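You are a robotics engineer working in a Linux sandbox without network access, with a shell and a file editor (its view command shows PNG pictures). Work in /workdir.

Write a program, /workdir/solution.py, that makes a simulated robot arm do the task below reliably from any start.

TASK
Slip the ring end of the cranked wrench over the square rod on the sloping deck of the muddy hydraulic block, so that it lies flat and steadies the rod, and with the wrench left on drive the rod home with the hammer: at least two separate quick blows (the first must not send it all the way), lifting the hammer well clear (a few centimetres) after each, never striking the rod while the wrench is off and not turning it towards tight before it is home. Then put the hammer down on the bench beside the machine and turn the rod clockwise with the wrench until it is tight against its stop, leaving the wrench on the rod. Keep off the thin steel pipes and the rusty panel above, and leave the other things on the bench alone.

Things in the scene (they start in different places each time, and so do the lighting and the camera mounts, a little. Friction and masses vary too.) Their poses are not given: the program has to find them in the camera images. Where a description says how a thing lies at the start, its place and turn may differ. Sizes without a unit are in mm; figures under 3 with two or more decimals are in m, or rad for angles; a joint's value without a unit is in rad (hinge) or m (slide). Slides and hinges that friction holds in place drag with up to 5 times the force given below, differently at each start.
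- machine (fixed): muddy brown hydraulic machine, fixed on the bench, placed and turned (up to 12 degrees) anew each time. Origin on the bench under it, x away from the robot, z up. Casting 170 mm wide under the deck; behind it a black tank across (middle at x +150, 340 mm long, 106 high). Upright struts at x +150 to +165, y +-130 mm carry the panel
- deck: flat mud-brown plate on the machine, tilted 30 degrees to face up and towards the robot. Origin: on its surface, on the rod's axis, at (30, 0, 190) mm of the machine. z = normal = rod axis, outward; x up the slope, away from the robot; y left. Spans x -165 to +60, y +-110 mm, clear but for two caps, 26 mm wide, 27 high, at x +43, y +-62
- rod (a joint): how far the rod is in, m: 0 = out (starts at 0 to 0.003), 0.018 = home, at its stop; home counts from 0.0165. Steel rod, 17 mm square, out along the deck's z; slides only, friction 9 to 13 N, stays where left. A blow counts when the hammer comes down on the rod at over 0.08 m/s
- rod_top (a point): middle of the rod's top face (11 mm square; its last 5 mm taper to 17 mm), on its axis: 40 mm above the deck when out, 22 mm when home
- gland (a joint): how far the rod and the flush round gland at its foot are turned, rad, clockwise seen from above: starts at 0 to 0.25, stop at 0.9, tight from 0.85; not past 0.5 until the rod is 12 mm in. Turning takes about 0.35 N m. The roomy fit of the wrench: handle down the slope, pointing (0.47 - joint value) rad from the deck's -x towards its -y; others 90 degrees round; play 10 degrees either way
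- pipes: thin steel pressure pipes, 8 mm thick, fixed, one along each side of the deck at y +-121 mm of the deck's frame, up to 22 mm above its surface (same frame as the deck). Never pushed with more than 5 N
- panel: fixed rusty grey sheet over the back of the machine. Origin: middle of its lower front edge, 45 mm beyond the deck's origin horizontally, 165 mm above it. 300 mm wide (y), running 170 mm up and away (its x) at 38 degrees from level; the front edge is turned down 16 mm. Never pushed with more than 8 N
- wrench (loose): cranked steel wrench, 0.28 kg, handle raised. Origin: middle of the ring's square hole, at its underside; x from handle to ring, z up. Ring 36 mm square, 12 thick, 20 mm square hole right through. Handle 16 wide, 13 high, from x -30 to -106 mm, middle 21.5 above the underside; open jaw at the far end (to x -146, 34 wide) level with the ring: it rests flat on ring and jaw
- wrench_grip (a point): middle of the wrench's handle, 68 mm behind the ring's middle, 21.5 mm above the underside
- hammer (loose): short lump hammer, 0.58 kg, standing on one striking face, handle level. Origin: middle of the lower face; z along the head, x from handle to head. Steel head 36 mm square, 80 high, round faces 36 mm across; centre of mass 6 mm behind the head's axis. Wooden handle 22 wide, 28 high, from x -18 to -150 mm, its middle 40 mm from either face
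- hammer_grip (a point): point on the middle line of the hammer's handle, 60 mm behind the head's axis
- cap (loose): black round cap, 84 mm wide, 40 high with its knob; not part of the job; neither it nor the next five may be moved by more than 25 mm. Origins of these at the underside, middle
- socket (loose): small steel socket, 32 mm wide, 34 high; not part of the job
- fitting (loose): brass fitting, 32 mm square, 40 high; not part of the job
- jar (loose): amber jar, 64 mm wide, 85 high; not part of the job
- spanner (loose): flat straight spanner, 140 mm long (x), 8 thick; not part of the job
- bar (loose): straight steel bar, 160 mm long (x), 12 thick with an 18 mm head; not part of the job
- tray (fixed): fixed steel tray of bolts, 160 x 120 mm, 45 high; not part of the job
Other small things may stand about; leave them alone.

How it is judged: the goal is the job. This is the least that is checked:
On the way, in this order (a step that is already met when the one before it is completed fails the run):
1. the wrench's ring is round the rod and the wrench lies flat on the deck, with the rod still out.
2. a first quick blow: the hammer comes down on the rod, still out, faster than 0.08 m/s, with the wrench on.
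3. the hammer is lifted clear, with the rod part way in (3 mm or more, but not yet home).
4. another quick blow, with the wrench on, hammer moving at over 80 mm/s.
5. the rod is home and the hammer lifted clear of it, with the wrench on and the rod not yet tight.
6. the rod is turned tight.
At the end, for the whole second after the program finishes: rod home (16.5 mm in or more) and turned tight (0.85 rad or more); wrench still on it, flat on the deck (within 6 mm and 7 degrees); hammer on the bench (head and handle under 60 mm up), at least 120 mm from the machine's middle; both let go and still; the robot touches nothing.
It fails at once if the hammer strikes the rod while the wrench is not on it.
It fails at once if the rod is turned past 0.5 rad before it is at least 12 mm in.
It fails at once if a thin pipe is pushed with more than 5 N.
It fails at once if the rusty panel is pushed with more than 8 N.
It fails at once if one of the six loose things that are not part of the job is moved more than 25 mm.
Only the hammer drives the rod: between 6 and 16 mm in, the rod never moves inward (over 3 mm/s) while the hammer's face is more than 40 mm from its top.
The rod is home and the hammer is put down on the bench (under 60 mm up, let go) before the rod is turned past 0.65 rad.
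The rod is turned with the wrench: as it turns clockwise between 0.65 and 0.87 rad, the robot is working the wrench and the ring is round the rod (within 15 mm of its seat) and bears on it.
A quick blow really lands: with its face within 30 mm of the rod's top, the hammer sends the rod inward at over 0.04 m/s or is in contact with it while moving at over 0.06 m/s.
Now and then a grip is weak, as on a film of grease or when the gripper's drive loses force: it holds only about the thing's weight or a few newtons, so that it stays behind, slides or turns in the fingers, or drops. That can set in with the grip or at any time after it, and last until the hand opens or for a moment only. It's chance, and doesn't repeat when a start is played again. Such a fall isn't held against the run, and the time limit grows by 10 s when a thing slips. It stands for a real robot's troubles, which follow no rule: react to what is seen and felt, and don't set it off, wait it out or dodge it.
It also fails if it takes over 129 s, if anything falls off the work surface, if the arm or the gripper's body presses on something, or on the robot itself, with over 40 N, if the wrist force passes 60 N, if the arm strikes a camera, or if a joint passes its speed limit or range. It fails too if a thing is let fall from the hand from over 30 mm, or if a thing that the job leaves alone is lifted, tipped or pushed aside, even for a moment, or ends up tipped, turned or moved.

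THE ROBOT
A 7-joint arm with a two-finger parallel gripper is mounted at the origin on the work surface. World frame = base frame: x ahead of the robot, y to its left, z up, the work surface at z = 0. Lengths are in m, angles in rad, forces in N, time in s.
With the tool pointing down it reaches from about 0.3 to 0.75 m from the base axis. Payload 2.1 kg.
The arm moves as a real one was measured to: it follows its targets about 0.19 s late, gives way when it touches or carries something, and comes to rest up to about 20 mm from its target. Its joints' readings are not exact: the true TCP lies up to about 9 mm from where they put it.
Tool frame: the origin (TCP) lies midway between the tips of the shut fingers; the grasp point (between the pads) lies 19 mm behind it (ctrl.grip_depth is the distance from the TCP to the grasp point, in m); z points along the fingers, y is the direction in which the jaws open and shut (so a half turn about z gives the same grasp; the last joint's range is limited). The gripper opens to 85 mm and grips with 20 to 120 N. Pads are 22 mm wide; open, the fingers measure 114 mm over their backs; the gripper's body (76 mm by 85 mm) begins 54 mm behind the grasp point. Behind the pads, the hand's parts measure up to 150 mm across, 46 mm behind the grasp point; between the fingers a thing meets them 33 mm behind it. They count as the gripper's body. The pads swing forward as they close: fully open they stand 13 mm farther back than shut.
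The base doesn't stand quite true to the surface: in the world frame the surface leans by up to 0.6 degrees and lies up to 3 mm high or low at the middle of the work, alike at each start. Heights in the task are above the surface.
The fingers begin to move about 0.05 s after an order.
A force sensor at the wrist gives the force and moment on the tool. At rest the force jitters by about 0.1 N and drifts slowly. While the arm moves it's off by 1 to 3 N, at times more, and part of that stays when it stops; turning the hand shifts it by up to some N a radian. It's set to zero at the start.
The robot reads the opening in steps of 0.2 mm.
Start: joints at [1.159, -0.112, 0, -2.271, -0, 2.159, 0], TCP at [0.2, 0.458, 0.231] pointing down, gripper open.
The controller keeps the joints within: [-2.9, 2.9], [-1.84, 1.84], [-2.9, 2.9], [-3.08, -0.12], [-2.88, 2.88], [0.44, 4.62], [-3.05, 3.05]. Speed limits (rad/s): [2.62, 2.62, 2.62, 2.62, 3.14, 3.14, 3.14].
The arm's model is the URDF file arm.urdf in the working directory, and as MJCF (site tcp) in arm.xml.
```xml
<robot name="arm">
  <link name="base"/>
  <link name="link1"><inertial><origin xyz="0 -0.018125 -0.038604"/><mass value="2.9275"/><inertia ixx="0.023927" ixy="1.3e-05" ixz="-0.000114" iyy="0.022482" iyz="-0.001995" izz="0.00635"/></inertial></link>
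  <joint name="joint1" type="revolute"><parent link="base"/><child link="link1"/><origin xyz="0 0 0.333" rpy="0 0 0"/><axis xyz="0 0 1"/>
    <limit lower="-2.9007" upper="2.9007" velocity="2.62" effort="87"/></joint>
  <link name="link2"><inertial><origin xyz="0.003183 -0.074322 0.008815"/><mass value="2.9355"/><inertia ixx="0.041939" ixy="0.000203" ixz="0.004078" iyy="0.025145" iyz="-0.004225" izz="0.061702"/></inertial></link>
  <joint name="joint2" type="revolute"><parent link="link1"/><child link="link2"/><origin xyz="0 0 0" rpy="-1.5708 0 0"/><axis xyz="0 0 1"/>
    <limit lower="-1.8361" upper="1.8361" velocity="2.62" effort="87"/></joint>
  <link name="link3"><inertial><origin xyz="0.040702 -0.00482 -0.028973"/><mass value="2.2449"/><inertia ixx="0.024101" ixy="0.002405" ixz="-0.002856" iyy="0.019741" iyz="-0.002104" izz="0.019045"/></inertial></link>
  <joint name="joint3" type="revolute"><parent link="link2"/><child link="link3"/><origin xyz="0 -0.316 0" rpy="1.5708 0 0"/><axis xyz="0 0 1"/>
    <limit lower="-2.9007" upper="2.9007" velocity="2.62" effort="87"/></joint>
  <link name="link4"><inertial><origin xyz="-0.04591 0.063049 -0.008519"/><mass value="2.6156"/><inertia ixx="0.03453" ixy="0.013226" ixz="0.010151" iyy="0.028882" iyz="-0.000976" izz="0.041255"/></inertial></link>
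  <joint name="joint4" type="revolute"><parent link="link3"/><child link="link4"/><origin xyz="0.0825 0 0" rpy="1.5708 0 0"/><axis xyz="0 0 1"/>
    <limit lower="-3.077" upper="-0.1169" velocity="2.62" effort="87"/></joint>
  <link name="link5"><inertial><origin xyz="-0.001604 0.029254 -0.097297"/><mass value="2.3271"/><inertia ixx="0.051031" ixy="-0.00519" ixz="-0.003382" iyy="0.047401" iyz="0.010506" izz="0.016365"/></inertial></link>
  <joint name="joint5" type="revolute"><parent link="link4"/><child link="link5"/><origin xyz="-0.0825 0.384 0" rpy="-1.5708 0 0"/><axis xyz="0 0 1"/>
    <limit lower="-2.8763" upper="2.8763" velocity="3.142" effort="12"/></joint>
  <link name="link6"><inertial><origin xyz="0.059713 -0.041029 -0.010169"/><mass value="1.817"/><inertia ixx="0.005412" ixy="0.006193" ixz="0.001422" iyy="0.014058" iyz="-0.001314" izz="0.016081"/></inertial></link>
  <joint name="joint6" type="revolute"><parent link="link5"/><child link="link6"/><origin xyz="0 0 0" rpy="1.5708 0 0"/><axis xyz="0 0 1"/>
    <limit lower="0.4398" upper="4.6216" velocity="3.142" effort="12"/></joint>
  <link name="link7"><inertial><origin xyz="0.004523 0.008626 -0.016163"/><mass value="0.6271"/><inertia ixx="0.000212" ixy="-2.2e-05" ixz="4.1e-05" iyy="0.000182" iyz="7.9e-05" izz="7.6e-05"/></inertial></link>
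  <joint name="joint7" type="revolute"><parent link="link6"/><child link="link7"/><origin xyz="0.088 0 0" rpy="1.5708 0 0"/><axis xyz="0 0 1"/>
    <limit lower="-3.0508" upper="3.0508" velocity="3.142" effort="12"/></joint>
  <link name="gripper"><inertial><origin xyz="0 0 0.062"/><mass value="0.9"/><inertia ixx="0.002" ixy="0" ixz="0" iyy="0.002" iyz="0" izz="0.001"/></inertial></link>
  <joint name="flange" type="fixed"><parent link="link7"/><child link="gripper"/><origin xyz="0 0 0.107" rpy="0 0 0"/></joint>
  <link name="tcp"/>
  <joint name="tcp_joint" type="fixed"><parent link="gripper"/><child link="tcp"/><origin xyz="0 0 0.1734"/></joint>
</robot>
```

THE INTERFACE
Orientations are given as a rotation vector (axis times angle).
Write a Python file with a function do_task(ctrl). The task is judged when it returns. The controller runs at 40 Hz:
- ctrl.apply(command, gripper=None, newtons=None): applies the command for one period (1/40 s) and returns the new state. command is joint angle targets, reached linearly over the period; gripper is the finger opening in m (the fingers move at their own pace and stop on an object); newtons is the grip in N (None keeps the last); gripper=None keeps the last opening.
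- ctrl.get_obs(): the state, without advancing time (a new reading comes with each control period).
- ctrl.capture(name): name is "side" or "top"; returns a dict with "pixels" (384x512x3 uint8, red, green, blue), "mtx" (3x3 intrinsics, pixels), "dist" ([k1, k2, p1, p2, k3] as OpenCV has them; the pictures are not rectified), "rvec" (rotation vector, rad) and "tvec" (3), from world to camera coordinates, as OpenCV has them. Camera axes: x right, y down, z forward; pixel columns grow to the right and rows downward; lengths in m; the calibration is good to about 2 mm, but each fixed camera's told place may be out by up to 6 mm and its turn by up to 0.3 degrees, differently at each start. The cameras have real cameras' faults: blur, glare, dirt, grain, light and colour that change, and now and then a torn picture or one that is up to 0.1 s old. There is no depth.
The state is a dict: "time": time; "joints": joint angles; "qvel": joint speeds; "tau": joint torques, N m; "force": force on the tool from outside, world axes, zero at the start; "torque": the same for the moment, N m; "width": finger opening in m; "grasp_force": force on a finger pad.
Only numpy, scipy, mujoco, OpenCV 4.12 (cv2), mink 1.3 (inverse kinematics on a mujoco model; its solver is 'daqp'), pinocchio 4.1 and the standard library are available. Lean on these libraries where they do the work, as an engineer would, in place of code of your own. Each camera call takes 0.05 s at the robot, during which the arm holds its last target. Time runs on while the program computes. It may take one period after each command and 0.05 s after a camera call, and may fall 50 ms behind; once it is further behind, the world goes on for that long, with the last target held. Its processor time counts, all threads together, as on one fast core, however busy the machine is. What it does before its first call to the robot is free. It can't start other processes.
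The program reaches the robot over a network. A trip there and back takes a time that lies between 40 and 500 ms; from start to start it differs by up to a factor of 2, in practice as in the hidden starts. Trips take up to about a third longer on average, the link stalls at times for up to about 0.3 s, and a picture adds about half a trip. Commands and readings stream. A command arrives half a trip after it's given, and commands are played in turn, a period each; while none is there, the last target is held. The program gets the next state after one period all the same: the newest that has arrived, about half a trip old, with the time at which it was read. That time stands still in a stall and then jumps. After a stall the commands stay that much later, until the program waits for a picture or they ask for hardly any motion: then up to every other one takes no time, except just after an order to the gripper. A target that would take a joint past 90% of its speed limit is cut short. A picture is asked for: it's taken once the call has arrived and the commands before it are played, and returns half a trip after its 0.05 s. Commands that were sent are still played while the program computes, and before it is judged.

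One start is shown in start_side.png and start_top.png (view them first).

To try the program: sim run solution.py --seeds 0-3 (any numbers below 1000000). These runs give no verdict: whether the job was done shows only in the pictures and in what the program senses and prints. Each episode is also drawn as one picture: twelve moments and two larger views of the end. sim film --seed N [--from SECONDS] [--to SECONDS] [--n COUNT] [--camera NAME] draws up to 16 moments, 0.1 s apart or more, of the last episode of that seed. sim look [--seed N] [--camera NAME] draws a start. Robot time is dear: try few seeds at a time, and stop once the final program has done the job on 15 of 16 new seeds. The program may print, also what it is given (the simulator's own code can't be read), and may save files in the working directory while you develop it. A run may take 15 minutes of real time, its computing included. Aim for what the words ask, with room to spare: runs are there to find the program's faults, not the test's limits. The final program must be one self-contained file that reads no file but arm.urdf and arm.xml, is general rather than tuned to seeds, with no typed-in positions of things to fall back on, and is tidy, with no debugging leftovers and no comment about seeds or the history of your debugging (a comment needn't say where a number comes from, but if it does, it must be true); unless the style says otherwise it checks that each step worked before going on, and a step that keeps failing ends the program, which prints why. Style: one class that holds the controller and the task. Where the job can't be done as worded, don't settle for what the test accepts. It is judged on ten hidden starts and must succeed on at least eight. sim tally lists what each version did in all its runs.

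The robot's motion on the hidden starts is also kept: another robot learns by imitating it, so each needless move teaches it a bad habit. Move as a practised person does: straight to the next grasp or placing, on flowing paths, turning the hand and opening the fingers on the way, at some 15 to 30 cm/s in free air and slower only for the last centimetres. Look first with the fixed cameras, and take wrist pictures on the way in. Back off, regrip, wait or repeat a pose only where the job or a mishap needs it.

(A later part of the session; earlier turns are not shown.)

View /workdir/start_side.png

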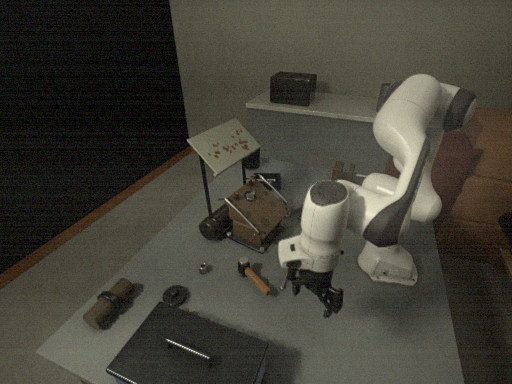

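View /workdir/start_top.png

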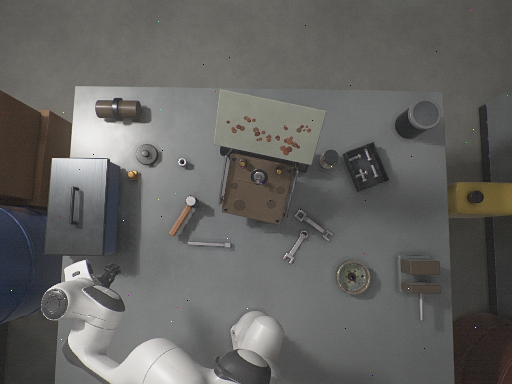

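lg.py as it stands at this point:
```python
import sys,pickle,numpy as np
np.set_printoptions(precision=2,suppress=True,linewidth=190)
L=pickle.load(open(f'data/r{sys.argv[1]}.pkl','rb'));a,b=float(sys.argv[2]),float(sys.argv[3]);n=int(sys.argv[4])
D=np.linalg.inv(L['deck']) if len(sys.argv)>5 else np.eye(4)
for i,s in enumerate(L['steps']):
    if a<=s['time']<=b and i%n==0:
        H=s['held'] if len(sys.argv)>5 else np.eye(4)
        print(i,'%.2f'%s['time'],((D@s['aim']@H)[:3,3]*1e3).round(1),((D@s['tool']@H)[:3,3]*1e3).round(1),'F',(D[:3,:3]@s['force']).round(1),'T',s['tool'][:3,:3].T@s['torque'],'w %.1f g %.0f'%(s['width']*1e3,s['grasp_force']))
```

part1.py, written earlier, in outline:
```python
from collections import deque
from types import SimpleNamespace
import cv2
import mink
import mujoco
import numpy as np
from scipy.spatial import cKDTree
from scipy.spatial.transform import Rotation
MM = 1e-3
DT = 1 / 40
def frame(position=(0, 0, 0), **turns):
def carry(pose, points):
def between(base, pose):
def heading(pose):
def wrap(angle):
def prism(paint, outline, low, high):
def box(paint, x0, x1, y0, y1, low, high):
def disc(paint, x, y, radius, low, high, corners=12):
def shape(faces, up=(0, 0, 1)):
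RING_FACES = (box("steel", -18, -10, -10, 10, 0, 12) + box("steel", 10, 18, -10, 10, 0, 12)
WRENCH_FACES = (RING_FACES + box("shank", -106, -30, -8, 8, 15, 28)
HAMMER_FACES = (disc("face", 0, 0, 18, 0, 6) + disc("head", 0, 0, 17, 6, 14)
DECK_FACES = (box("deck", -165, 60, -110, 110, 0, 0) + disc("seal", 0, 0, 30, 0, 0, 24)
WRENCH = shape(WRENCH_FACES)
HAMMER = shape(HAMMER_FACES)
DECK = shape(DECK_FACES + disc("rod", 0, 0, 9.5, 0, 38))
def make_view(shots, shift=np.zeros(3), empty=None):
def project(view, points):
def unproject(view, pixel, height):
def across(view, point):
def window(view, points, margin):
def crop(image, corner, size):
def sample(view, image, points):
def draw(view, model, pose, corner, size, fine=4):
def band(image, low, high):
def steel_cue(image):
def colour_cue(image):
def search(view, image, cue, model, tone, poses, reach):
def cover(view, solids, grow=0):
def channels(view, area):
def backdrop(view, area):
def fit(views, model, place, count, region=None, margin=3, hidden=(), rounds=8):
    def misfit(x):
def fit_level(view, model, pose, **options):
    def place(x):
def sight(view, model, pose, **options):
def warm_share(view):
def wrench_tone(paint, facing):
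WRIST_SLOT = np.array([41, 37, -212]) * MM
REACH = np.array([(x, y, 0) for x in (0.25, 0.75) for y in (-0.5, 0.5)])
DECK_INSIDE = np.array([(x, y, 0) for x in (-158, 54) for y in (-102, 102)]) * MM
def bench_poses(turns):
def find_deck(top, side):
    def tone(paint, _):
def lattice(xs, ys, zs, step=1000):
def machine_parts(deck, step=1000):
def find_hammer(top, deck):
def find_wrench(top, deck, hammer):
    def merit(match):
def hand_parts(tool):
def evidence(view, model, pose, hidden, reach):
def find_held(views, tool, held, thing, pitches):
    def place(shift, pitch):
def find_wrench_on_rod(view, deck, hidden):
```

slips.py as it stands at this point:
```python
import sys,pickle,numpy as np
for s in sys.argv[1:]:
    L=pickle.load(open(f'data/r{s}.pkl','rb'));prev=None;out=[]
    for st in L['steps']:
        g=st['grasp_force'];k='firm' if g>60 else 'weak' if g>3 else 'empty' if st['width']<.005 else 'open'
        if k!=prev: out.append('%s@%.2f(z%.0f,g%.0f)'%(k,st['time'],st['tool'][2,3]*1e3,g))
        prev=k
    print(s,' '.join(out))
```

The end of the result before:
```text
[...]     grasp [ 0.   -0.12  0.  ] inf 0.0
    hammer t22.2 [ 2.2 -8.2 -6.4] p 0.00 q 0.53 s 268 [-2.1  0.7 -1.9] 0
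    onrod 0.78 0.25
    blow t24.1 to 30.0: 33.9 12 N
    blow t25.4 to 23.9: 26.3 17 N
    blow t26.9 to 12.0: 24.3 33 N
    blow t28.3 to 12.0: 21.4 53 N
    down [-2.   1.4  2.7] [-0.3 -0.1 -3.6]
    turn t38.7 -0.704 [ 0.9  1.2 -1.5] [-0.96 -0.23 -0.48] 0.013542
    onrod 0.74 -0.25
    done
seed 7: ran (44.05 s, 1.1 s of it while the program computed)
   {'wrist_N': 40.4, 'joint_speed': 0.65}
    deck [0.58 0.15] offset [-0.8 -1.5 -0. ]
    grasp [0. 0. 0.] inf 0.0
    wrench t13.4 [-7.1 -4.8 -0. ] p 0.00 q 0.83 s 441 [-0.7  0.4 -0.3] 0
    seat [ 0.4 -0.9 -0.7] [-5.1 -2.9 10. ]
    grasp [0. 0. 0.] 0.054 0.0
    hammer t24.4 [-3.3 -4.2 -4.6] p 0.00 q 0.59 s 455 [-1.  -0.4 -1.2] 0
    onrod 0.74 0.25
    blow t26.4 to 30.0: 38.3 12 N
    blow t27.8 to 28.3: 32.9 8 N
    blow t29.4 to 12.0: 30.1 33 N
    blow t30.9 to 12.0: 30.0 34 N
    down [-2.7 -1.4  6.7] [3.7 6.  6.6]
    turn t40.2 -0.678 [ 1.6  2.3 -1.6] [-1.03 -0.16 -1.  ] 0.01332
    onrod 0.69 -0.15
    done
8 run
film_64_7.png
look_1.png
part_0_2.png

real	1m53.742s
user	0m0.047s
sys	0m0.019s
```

```bash
cd /workdir; mkdir -p data/B; cp data/r?.pkl data/B; python lg.py 2 25.8 27.3 5; echo; python lg.py 1 31 34.5 8; echo; python lg.py 4 39.5 42.5 6; cat > tn.py <<'E'
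from part1 import *
import sys,pickle
for s in sys.argv[1:]:
    L=pickle.load(open(f'data/r{s}.pkl','rb'));i=[n[1] for n in L['notes'] if n[0]=='turn'][-1]
    print(s,' '.join('%.2f:%.2f'%(heading(between(L['deck'],x['tool']@x['held'])),x['torque']@x['tool'][:3,2]) for x in L['steps'][i+20:i+190:5] if x['width']<.02))
E
python tn.py 0 1 3 5 6 7
cat > t8.py <<'E'
exec(open('part1.py').read()+open('part2.py').read())
import pickle,sys
rows=[]
for s in sys.argv[2:]:
    L=pickle.load(open(f'data/r{s}.pkl','rb'));row=[]
    _,i,n=[x for x in L['notes'] if x[0]=='hover' and x[2]['name']==sys.argv[1]][0]
    M=HAMMER if sys.argv[1]=='hammer' else WRENCH
    P=L['steps'][i-1]['aim']@L['steps'][i+1]['held']
    for name in ('top','side'):
        v=make_view([x[2] for x in L['shots'] if x[1]==i and x[0]==name][:1],L['shifts'][name]);c=project(v,carry(P,(-.04,0,.03)))[0].astype(int)-(28,22)
        im=crop(v.rgb,c,(56,44))[...,::-1];im=cv2.resize(im*110/im.mean(),None,fx=8,fy=8,interpolation=cv2.INTER_CUBIC).clip(0,255).astype(np.uint8)
        v2=SimpleNamespace(**vars(v));v2.mtx=v.mtx.copy();v2.mtx[:2]*=8;v2.mtx[:2,2]+=3.5
        lab=np.dstack([np.full((352,448),.4),draw(v2,M,P,c*8,np.array([448,352]),1)]).argmax(2).astype(np.uint8);o=im.copy();o[cv2.dilate(lab,np.ones((2,2)))!=cv2.erode(lab,np.ones((2,2)))]=(0,255,0)
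        row+=[im,o]
    rows.append(np.hstack(row))
cv2.imwrite('a.png',np.vstack(rows))
E
python t8.py hammer 7 4 5 0 3
```

View /workdir/a.png

View /workdir/pics/film_64_1.png

```text
880 25.80 [511.  304.9  77.5] [512.3 317.4 140.5] F [-1.5  1.   1.1] T [ 0.08 -0.23  0.02] w 53.9 g 0
885 25.91 [510.4 295.   54.7] [511.3 319.4 126.7] F [-0.6 -0.3 -0.4] T [ 0.06 -0.2   0.01] w 53.9 g 0
890 26.03 [509.9 287.2  36.7] [512.2 317.1 110.3] F [-0.8  1.3  1.4] T [ 0.09 -0.27  0.01] w 53.9 g 0
895 26.18 [509.6 282.6  26.3] [511.9 307.6  82.8] F [-0.9  0.  -1.4] T [ 0.1  -0.24  0.02] w 53.9 g 0
900 26.31 [509.5 281.2  23.2] [510.8 296.3  56.5] F [-1.5  0.1  1. ] T [ 0.06 -0.34 -0.03] w 53.9 g 1
905 26.37 [509.5 281.2  23.1] [511.4 290.8  43.1] F [ 0.8  0.9 -0.9] T [ 0.2  -0.5  -0.02] w 53.9 g 1
910 26.56 [509.5 281.2  23.1] [514.4 284.2  31.8] F [-0.3 -0.5  5. ] T [0.28 0.07 0.02] w 53.9 g 2
915 26.66 [509.5 281.2  23.1] [515.5 282.5  31.5] F [-0.4 -0.5  6.4] T [0.36 0.15 0.03] w 53.9 g 3
920 26.81 [509.5 281.2  23.1] [515.8 282.6  31.7] F [-1.1 -2.9 14.6] T [0.96 0.72 0.06] w 48.2 g 7
925 26.94 [509.5 281.2  23.1] [518.4 281.4  34.9] F [ 1.  -1.3  9.3] T [ 0.82 -0.01 -0.  ] w 28.2 g 5
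930 27.04 [509.5 281.2  23.1] [520.1 280.7  35.8] F [ 1.  -2.2 11.5] T [1.15 0.44 0.01] w 13.3 g 6
935 27.19 [509.5 281.2  23.1] [520.  281.7  36.3] F [ 1.  -0.1  8.2] T [ 0.37 -0.15  0.  ] w 0.0 g 4

1048 31.22 [564.1 331.6 119.7] [529.2 203.6 222.4] F [ -4.  -29.7   5.1] T [-6.08  6.7   0.39] w 20.4 g 119
1056 31.47 [570.3 313.8  78.2] [548.2 221.2 217. ] F [ -9.1 -29.9  16.2] T [-4.04  9.39  0.69] w 20.4 g 122
1064 31.66 [570.9 296.2  46.4] [556.1 236.5 187.1] F [-15.6 -29.4  25.1] T [-5.27  9.69  1.46] w 20.4 g 129
1072 31.86 [570.  285.5  28.2] [565.4 295.  140. ] F [-0.5  3.9 -4.6] T [ 0.32 -1.38  0.01] w 20.4 g 121
1080 32.01 [569.6 282.4  23.2] [562.3 318.4  79.7] F [-3.8  2.3 -9.5] T [ 0.07 -1.1   0.04] w 20.4 g 121
1088 32.26 [569.6 282.4  22. ] [574.4 302.1  44.1] F [-3.2  1.9  4.7] T [-0.28 -1.49 -0.04] w 20.4 g 120
1096 32.40 [569.6 282.4  19.1] [578.  298.7  43.3] F [-3.2  2.4  8. ] T [-0.62 -1.63 -0.07] w 20.4 g 120
1104 32.66 [569.6 282.4  19.1] [578.1 298.4  43.1] F [-3.4  2.4 10.1] T [-0.62 -1.66 -0.07] w 20.4 g 121
1112 32.84 [569.6 282.4  19.1] [577.9 298.2  42.7] F [-4.2  1.8 13.4] T [-0.85 -1.55 -0.1 ] w 20.4 g 121
1120 33.06 [569.6 282.4  19.1] [577.8 298.1  42.7] F [-4.3  1.4 13.9] T [-0.95 -1.5  -0.13] w 20.4 g 121
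1128 33.18 [569.6 282.4  19.1] [577.8 298.1  42.6] F [-4.3  1.3 14. ] T [-0.95 -1.48 -0.13] w 20.4 g 121
1136 33.47 [570.3 287.2  25.8] [577.8 298.1  42.6] F [-0.5  2.1  2.3] T [ 0.07 -0.17  0.03] w 24.0 g 0
1144 33.66 [573.1 308.4  55.7] [574.3 289.1  24.7] F [-0.4  1.9  0.3] T [ 0.1  -0.13  0.03] w 52.4 g 0
1152 33.77 [575.9 336.7  97.9] [572.7 286.3  15.1] F [-0.9  0.5 -1.8] T [ 0.06 -0.13  0.02] w 51.9 g 0
1160 34.07 [572.6 346.9 131.7] [573.4 290.   19.9] F [-0.8 -1.2 -1.1] T [ 0.09 -0.13  0.03] w 51.9 g 0
1168 34.27 [558.4 326.1 151.3] [578.  323.1  70.4] F [-2.6  0.7  0.1] T [ 0.08 -0.19  0.03] w 51.9 g 0
1176 34.42 [535.4 286.4 173.5] [579.4 341.6 100.2] F [ 0.1  1.  -1.8] T [ 0.14 -0.21  0.03] w 51.9 g 0

1368 39.65 [564.   64.5 155.3] [562.5  65.4 159.3] F [ 0.6  1.  -1.1] T [ 0.2  -0.63  0.03] w 51.9 g 0
1374 39.81 [564.   64.5 155.3] [565.4  64.2 155.4] F [-0.2  0.5 -0.6] T [ 0.18 -0.63  0.03] w 51.9 g 0
1380 39.95 [564.   64.5 155.3] [565.5  64.5 155.5] F [-0.2  0.6 -0.3] T [ 0.2  -0.62  0.03] w 32.4 g 0
1386 40.09 [564.   64.5 155.3] [565.5  65.3 155.5] F [-0.4  1.1 -0.2] T [ 0.31 -0.82  0.02] w 13.5 g 118
1392 40.19 [564.   65.  155.3] [565.9  65.8 156.1] F [-1.6  0.5  0.9] T [ 0.17 -0.82  0.05] w 13.5 g 117
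1398 40.40 [564.2  69.  154.9] [565.9  65.8 156.1] F [-1.5  0.7  0.8] T [ 0.17 -0.81  0.04] w 13.5 g 117
1404 40.51 [564.9  76.4 154.6] [565.9  65.8 156.1] F [-1.7  0.7  1. ] T [ 0.16 -0.82  0.05] w 13.5 g 117
1410 40.61 [566.3  84.3 154.6] [565.9  65.8 156.1] F [-1.5  0.5  1.2] T [ 0.17 -0.82  0.05] w 13.5 g 117
1416 40.82 [568.4  91.9 155.1] [565.9  66.1 156.1] F [-1.1 -0.5 -0.2] T [ 0.18 -0.7   0.02] w 13.5 g 117
1422 40.93 [570.8  98.2 155.8] [565.7  71.  155.2] F [ 0.8  0.1 -1.1] T [ 0.13 -0.44  0.01] w 15.5 g 25
1428 41.02 [572.  100.9 156.2] [566.2  74.  155.1] F [ 0.3  0.8 -0.1] T [ 0.07 -0.47  0.01] w 15.5 g 24
1434 41.28 [572.  101.  156.2] [567.9  82.  155.2] F [-0.2 -2.2  0.5] T [-0.63 -0.59 -0.4 ] w 16.0 g 24
1440 41.43 [572.  101.  156.2] [568.9  86.8 156. ] F [ 1.1 -1.9 -1.6] T [-0.52 -0.42 -0.84] w 13.5 g 116
1446 41.47 [572.  101.  156.2] [569.7  89.1 155.9] F [-0.4 -1.5  0.1] T [-0.66 -0.84 -0.85] w 13.8 g 117
1452 41.62 [572.  101.  156.2] [571.1  93.7 156.2] F [-1.3 -1.3  0.1] T [-0.66 -0.54 -0.87] w 13.8 g 117
1458 41.90 [572.  100.6 156.2] [571.8  95.6 156.5] F [-1.1 -2.   0.5] T [-0.71 -0.54 -0.82] w 13.8 g 117
1464 42.04 [571.8  97.  156.4] [571.8  95.6 156.5] F [-1.2 -1.9  0.5] T [-0.71 -0.54 -0.83] w 13.8 g 117
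1470 42.17 [571.8  95.6 156.5] [571.8  95.6 156.5] F [-1.1 -1.8  0.6] T [-0.72 -0.55 -0.82] w 13.8 g 117
1476 42.31 [571.8  95.6 156.5] [571.8  95.6 156.5] F [-1.1 -1.9  0.6] T [-0.72 -0.55 -0.83] w 13.8 g 117
1482 42.44 [571.7  95.6 156.6] [571.8  95.5 156.4] F [-2.6 -0.4  1.7] T [-0.49 -0.77 -0.68] w 13.5 g 116
0 0.30:0.03 0.29:0.04 0.24:0.04 0.13:-0.39 0.05:-0.40 -0.04:-0.39 -0.06:-0.40 -0.14:-0.42 -0.27:-0.48 -0.34:-0.54 -0.45:-0.59 -0.51:-0.58 -0.58:-0.56 -0.63:-0.56 -0.66:-0.55 -0.69:-0.54 -0.70:-0.54 -0.70:-0.54 -0.70:-0.53 -0.70:-0.54 -0.70:-0.53 -0.70:-0.47 -0.68:0.03
1 0.25:0.04 0.25:-0.02 0.20:-0.11 0.10:0.00 0.00:-0.37 -0.07:-0.55 -0.12:-0.55 -0.20:-0.57 -0.31:-0.62 -0.38:-0.65 -0.45:-0.66 -0.45:-0.66 -0.61:-0.64 -0.65:-0.63 -0.66:-0.65 -0.68:-0.63 -0.69:-0.63 -0.70:-0.63 -0.70:-0.61 -0.70:-0.61 -0.70:-0.61 -0.70:-0.61 -0.69:-0.45 -0.68:-0.30
3 0.30:0.01 0.30:-0.01 0.24:0.00 0.19:-0.02 0.09:-0.06 0.05:-0.32 -0.01:-0.71 -0.09:-0.91 -0.18:-0.91 -0.26:-0.95 -0.35:-1.02 -0.40:-1.05 -0.50:-1.08 -0.57:-1.07 -0.61:-1.07 -0.63:-1.06 -0.65:-1.05 -0.68:-1.04 -0.68:-1.04 -0.68:-1.04 -0.68:-1.04 -0.68:-1.01 -0.67:-0.72 -0.65:-0.53 -0.64:-0.53
5 0.20:-0.03 0.18:-0.11 0.10:-0.04 0.02:-0.37 -0.07:-0.87 -0.15:-0.93 -0.23:-0.94 -0.30:-0.99 -0.37:-1.04 -0.46:-1.07 -0.54:-1.05 -0.59:-1.04 -0.63:-1.03 -0.66:-1.03 -0.68:-1.01 -0.68:-1.00 -0.68:-1.00 -0.68:-1.00 -0.68:-0.90 -0.66:-0.50 -0.65:-0.50
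6 0.24:-0.06 0.23:-0.10 0.22:-0.11 0.14:-0.10 0.06:-0.11 -0.02:-0.50 -0.11:-0.45 -0.20:-0.46 -0.28:-0.49 -0.37:-0.53 -0.44:-0.54 -0.50:-0.53 -0.59:-0.51 -0.64:-0.49 -0.68:-0.48 -0.70:-0.47 -0.70:-0.48 -0.70:-0.47 -0.70:-0.47 -0.70:-0.47 -0.70:-0.46 -0.69:-0.29
7 0.25:0.06 0.22:0.03 0.17:-0.03 0.14:-0.01 0.05:-0.08 -0.07:-0.66 -0.11:-0.94 -0.24:-0.91 -0.32:-1.02 -0.39:-0.98 -0.45:-1.08 -0.51:-1.06 -0.58:-1.04 -0.63:-1.03 -0.66:-1.02 -0.67:-1.02 -0.68:-1.01 -0.68:-1.00 -0.68:-1.01 -0.68:-1.00 -0.68:-0.99 -0.66:-0.53 -0.65:-0.45
```

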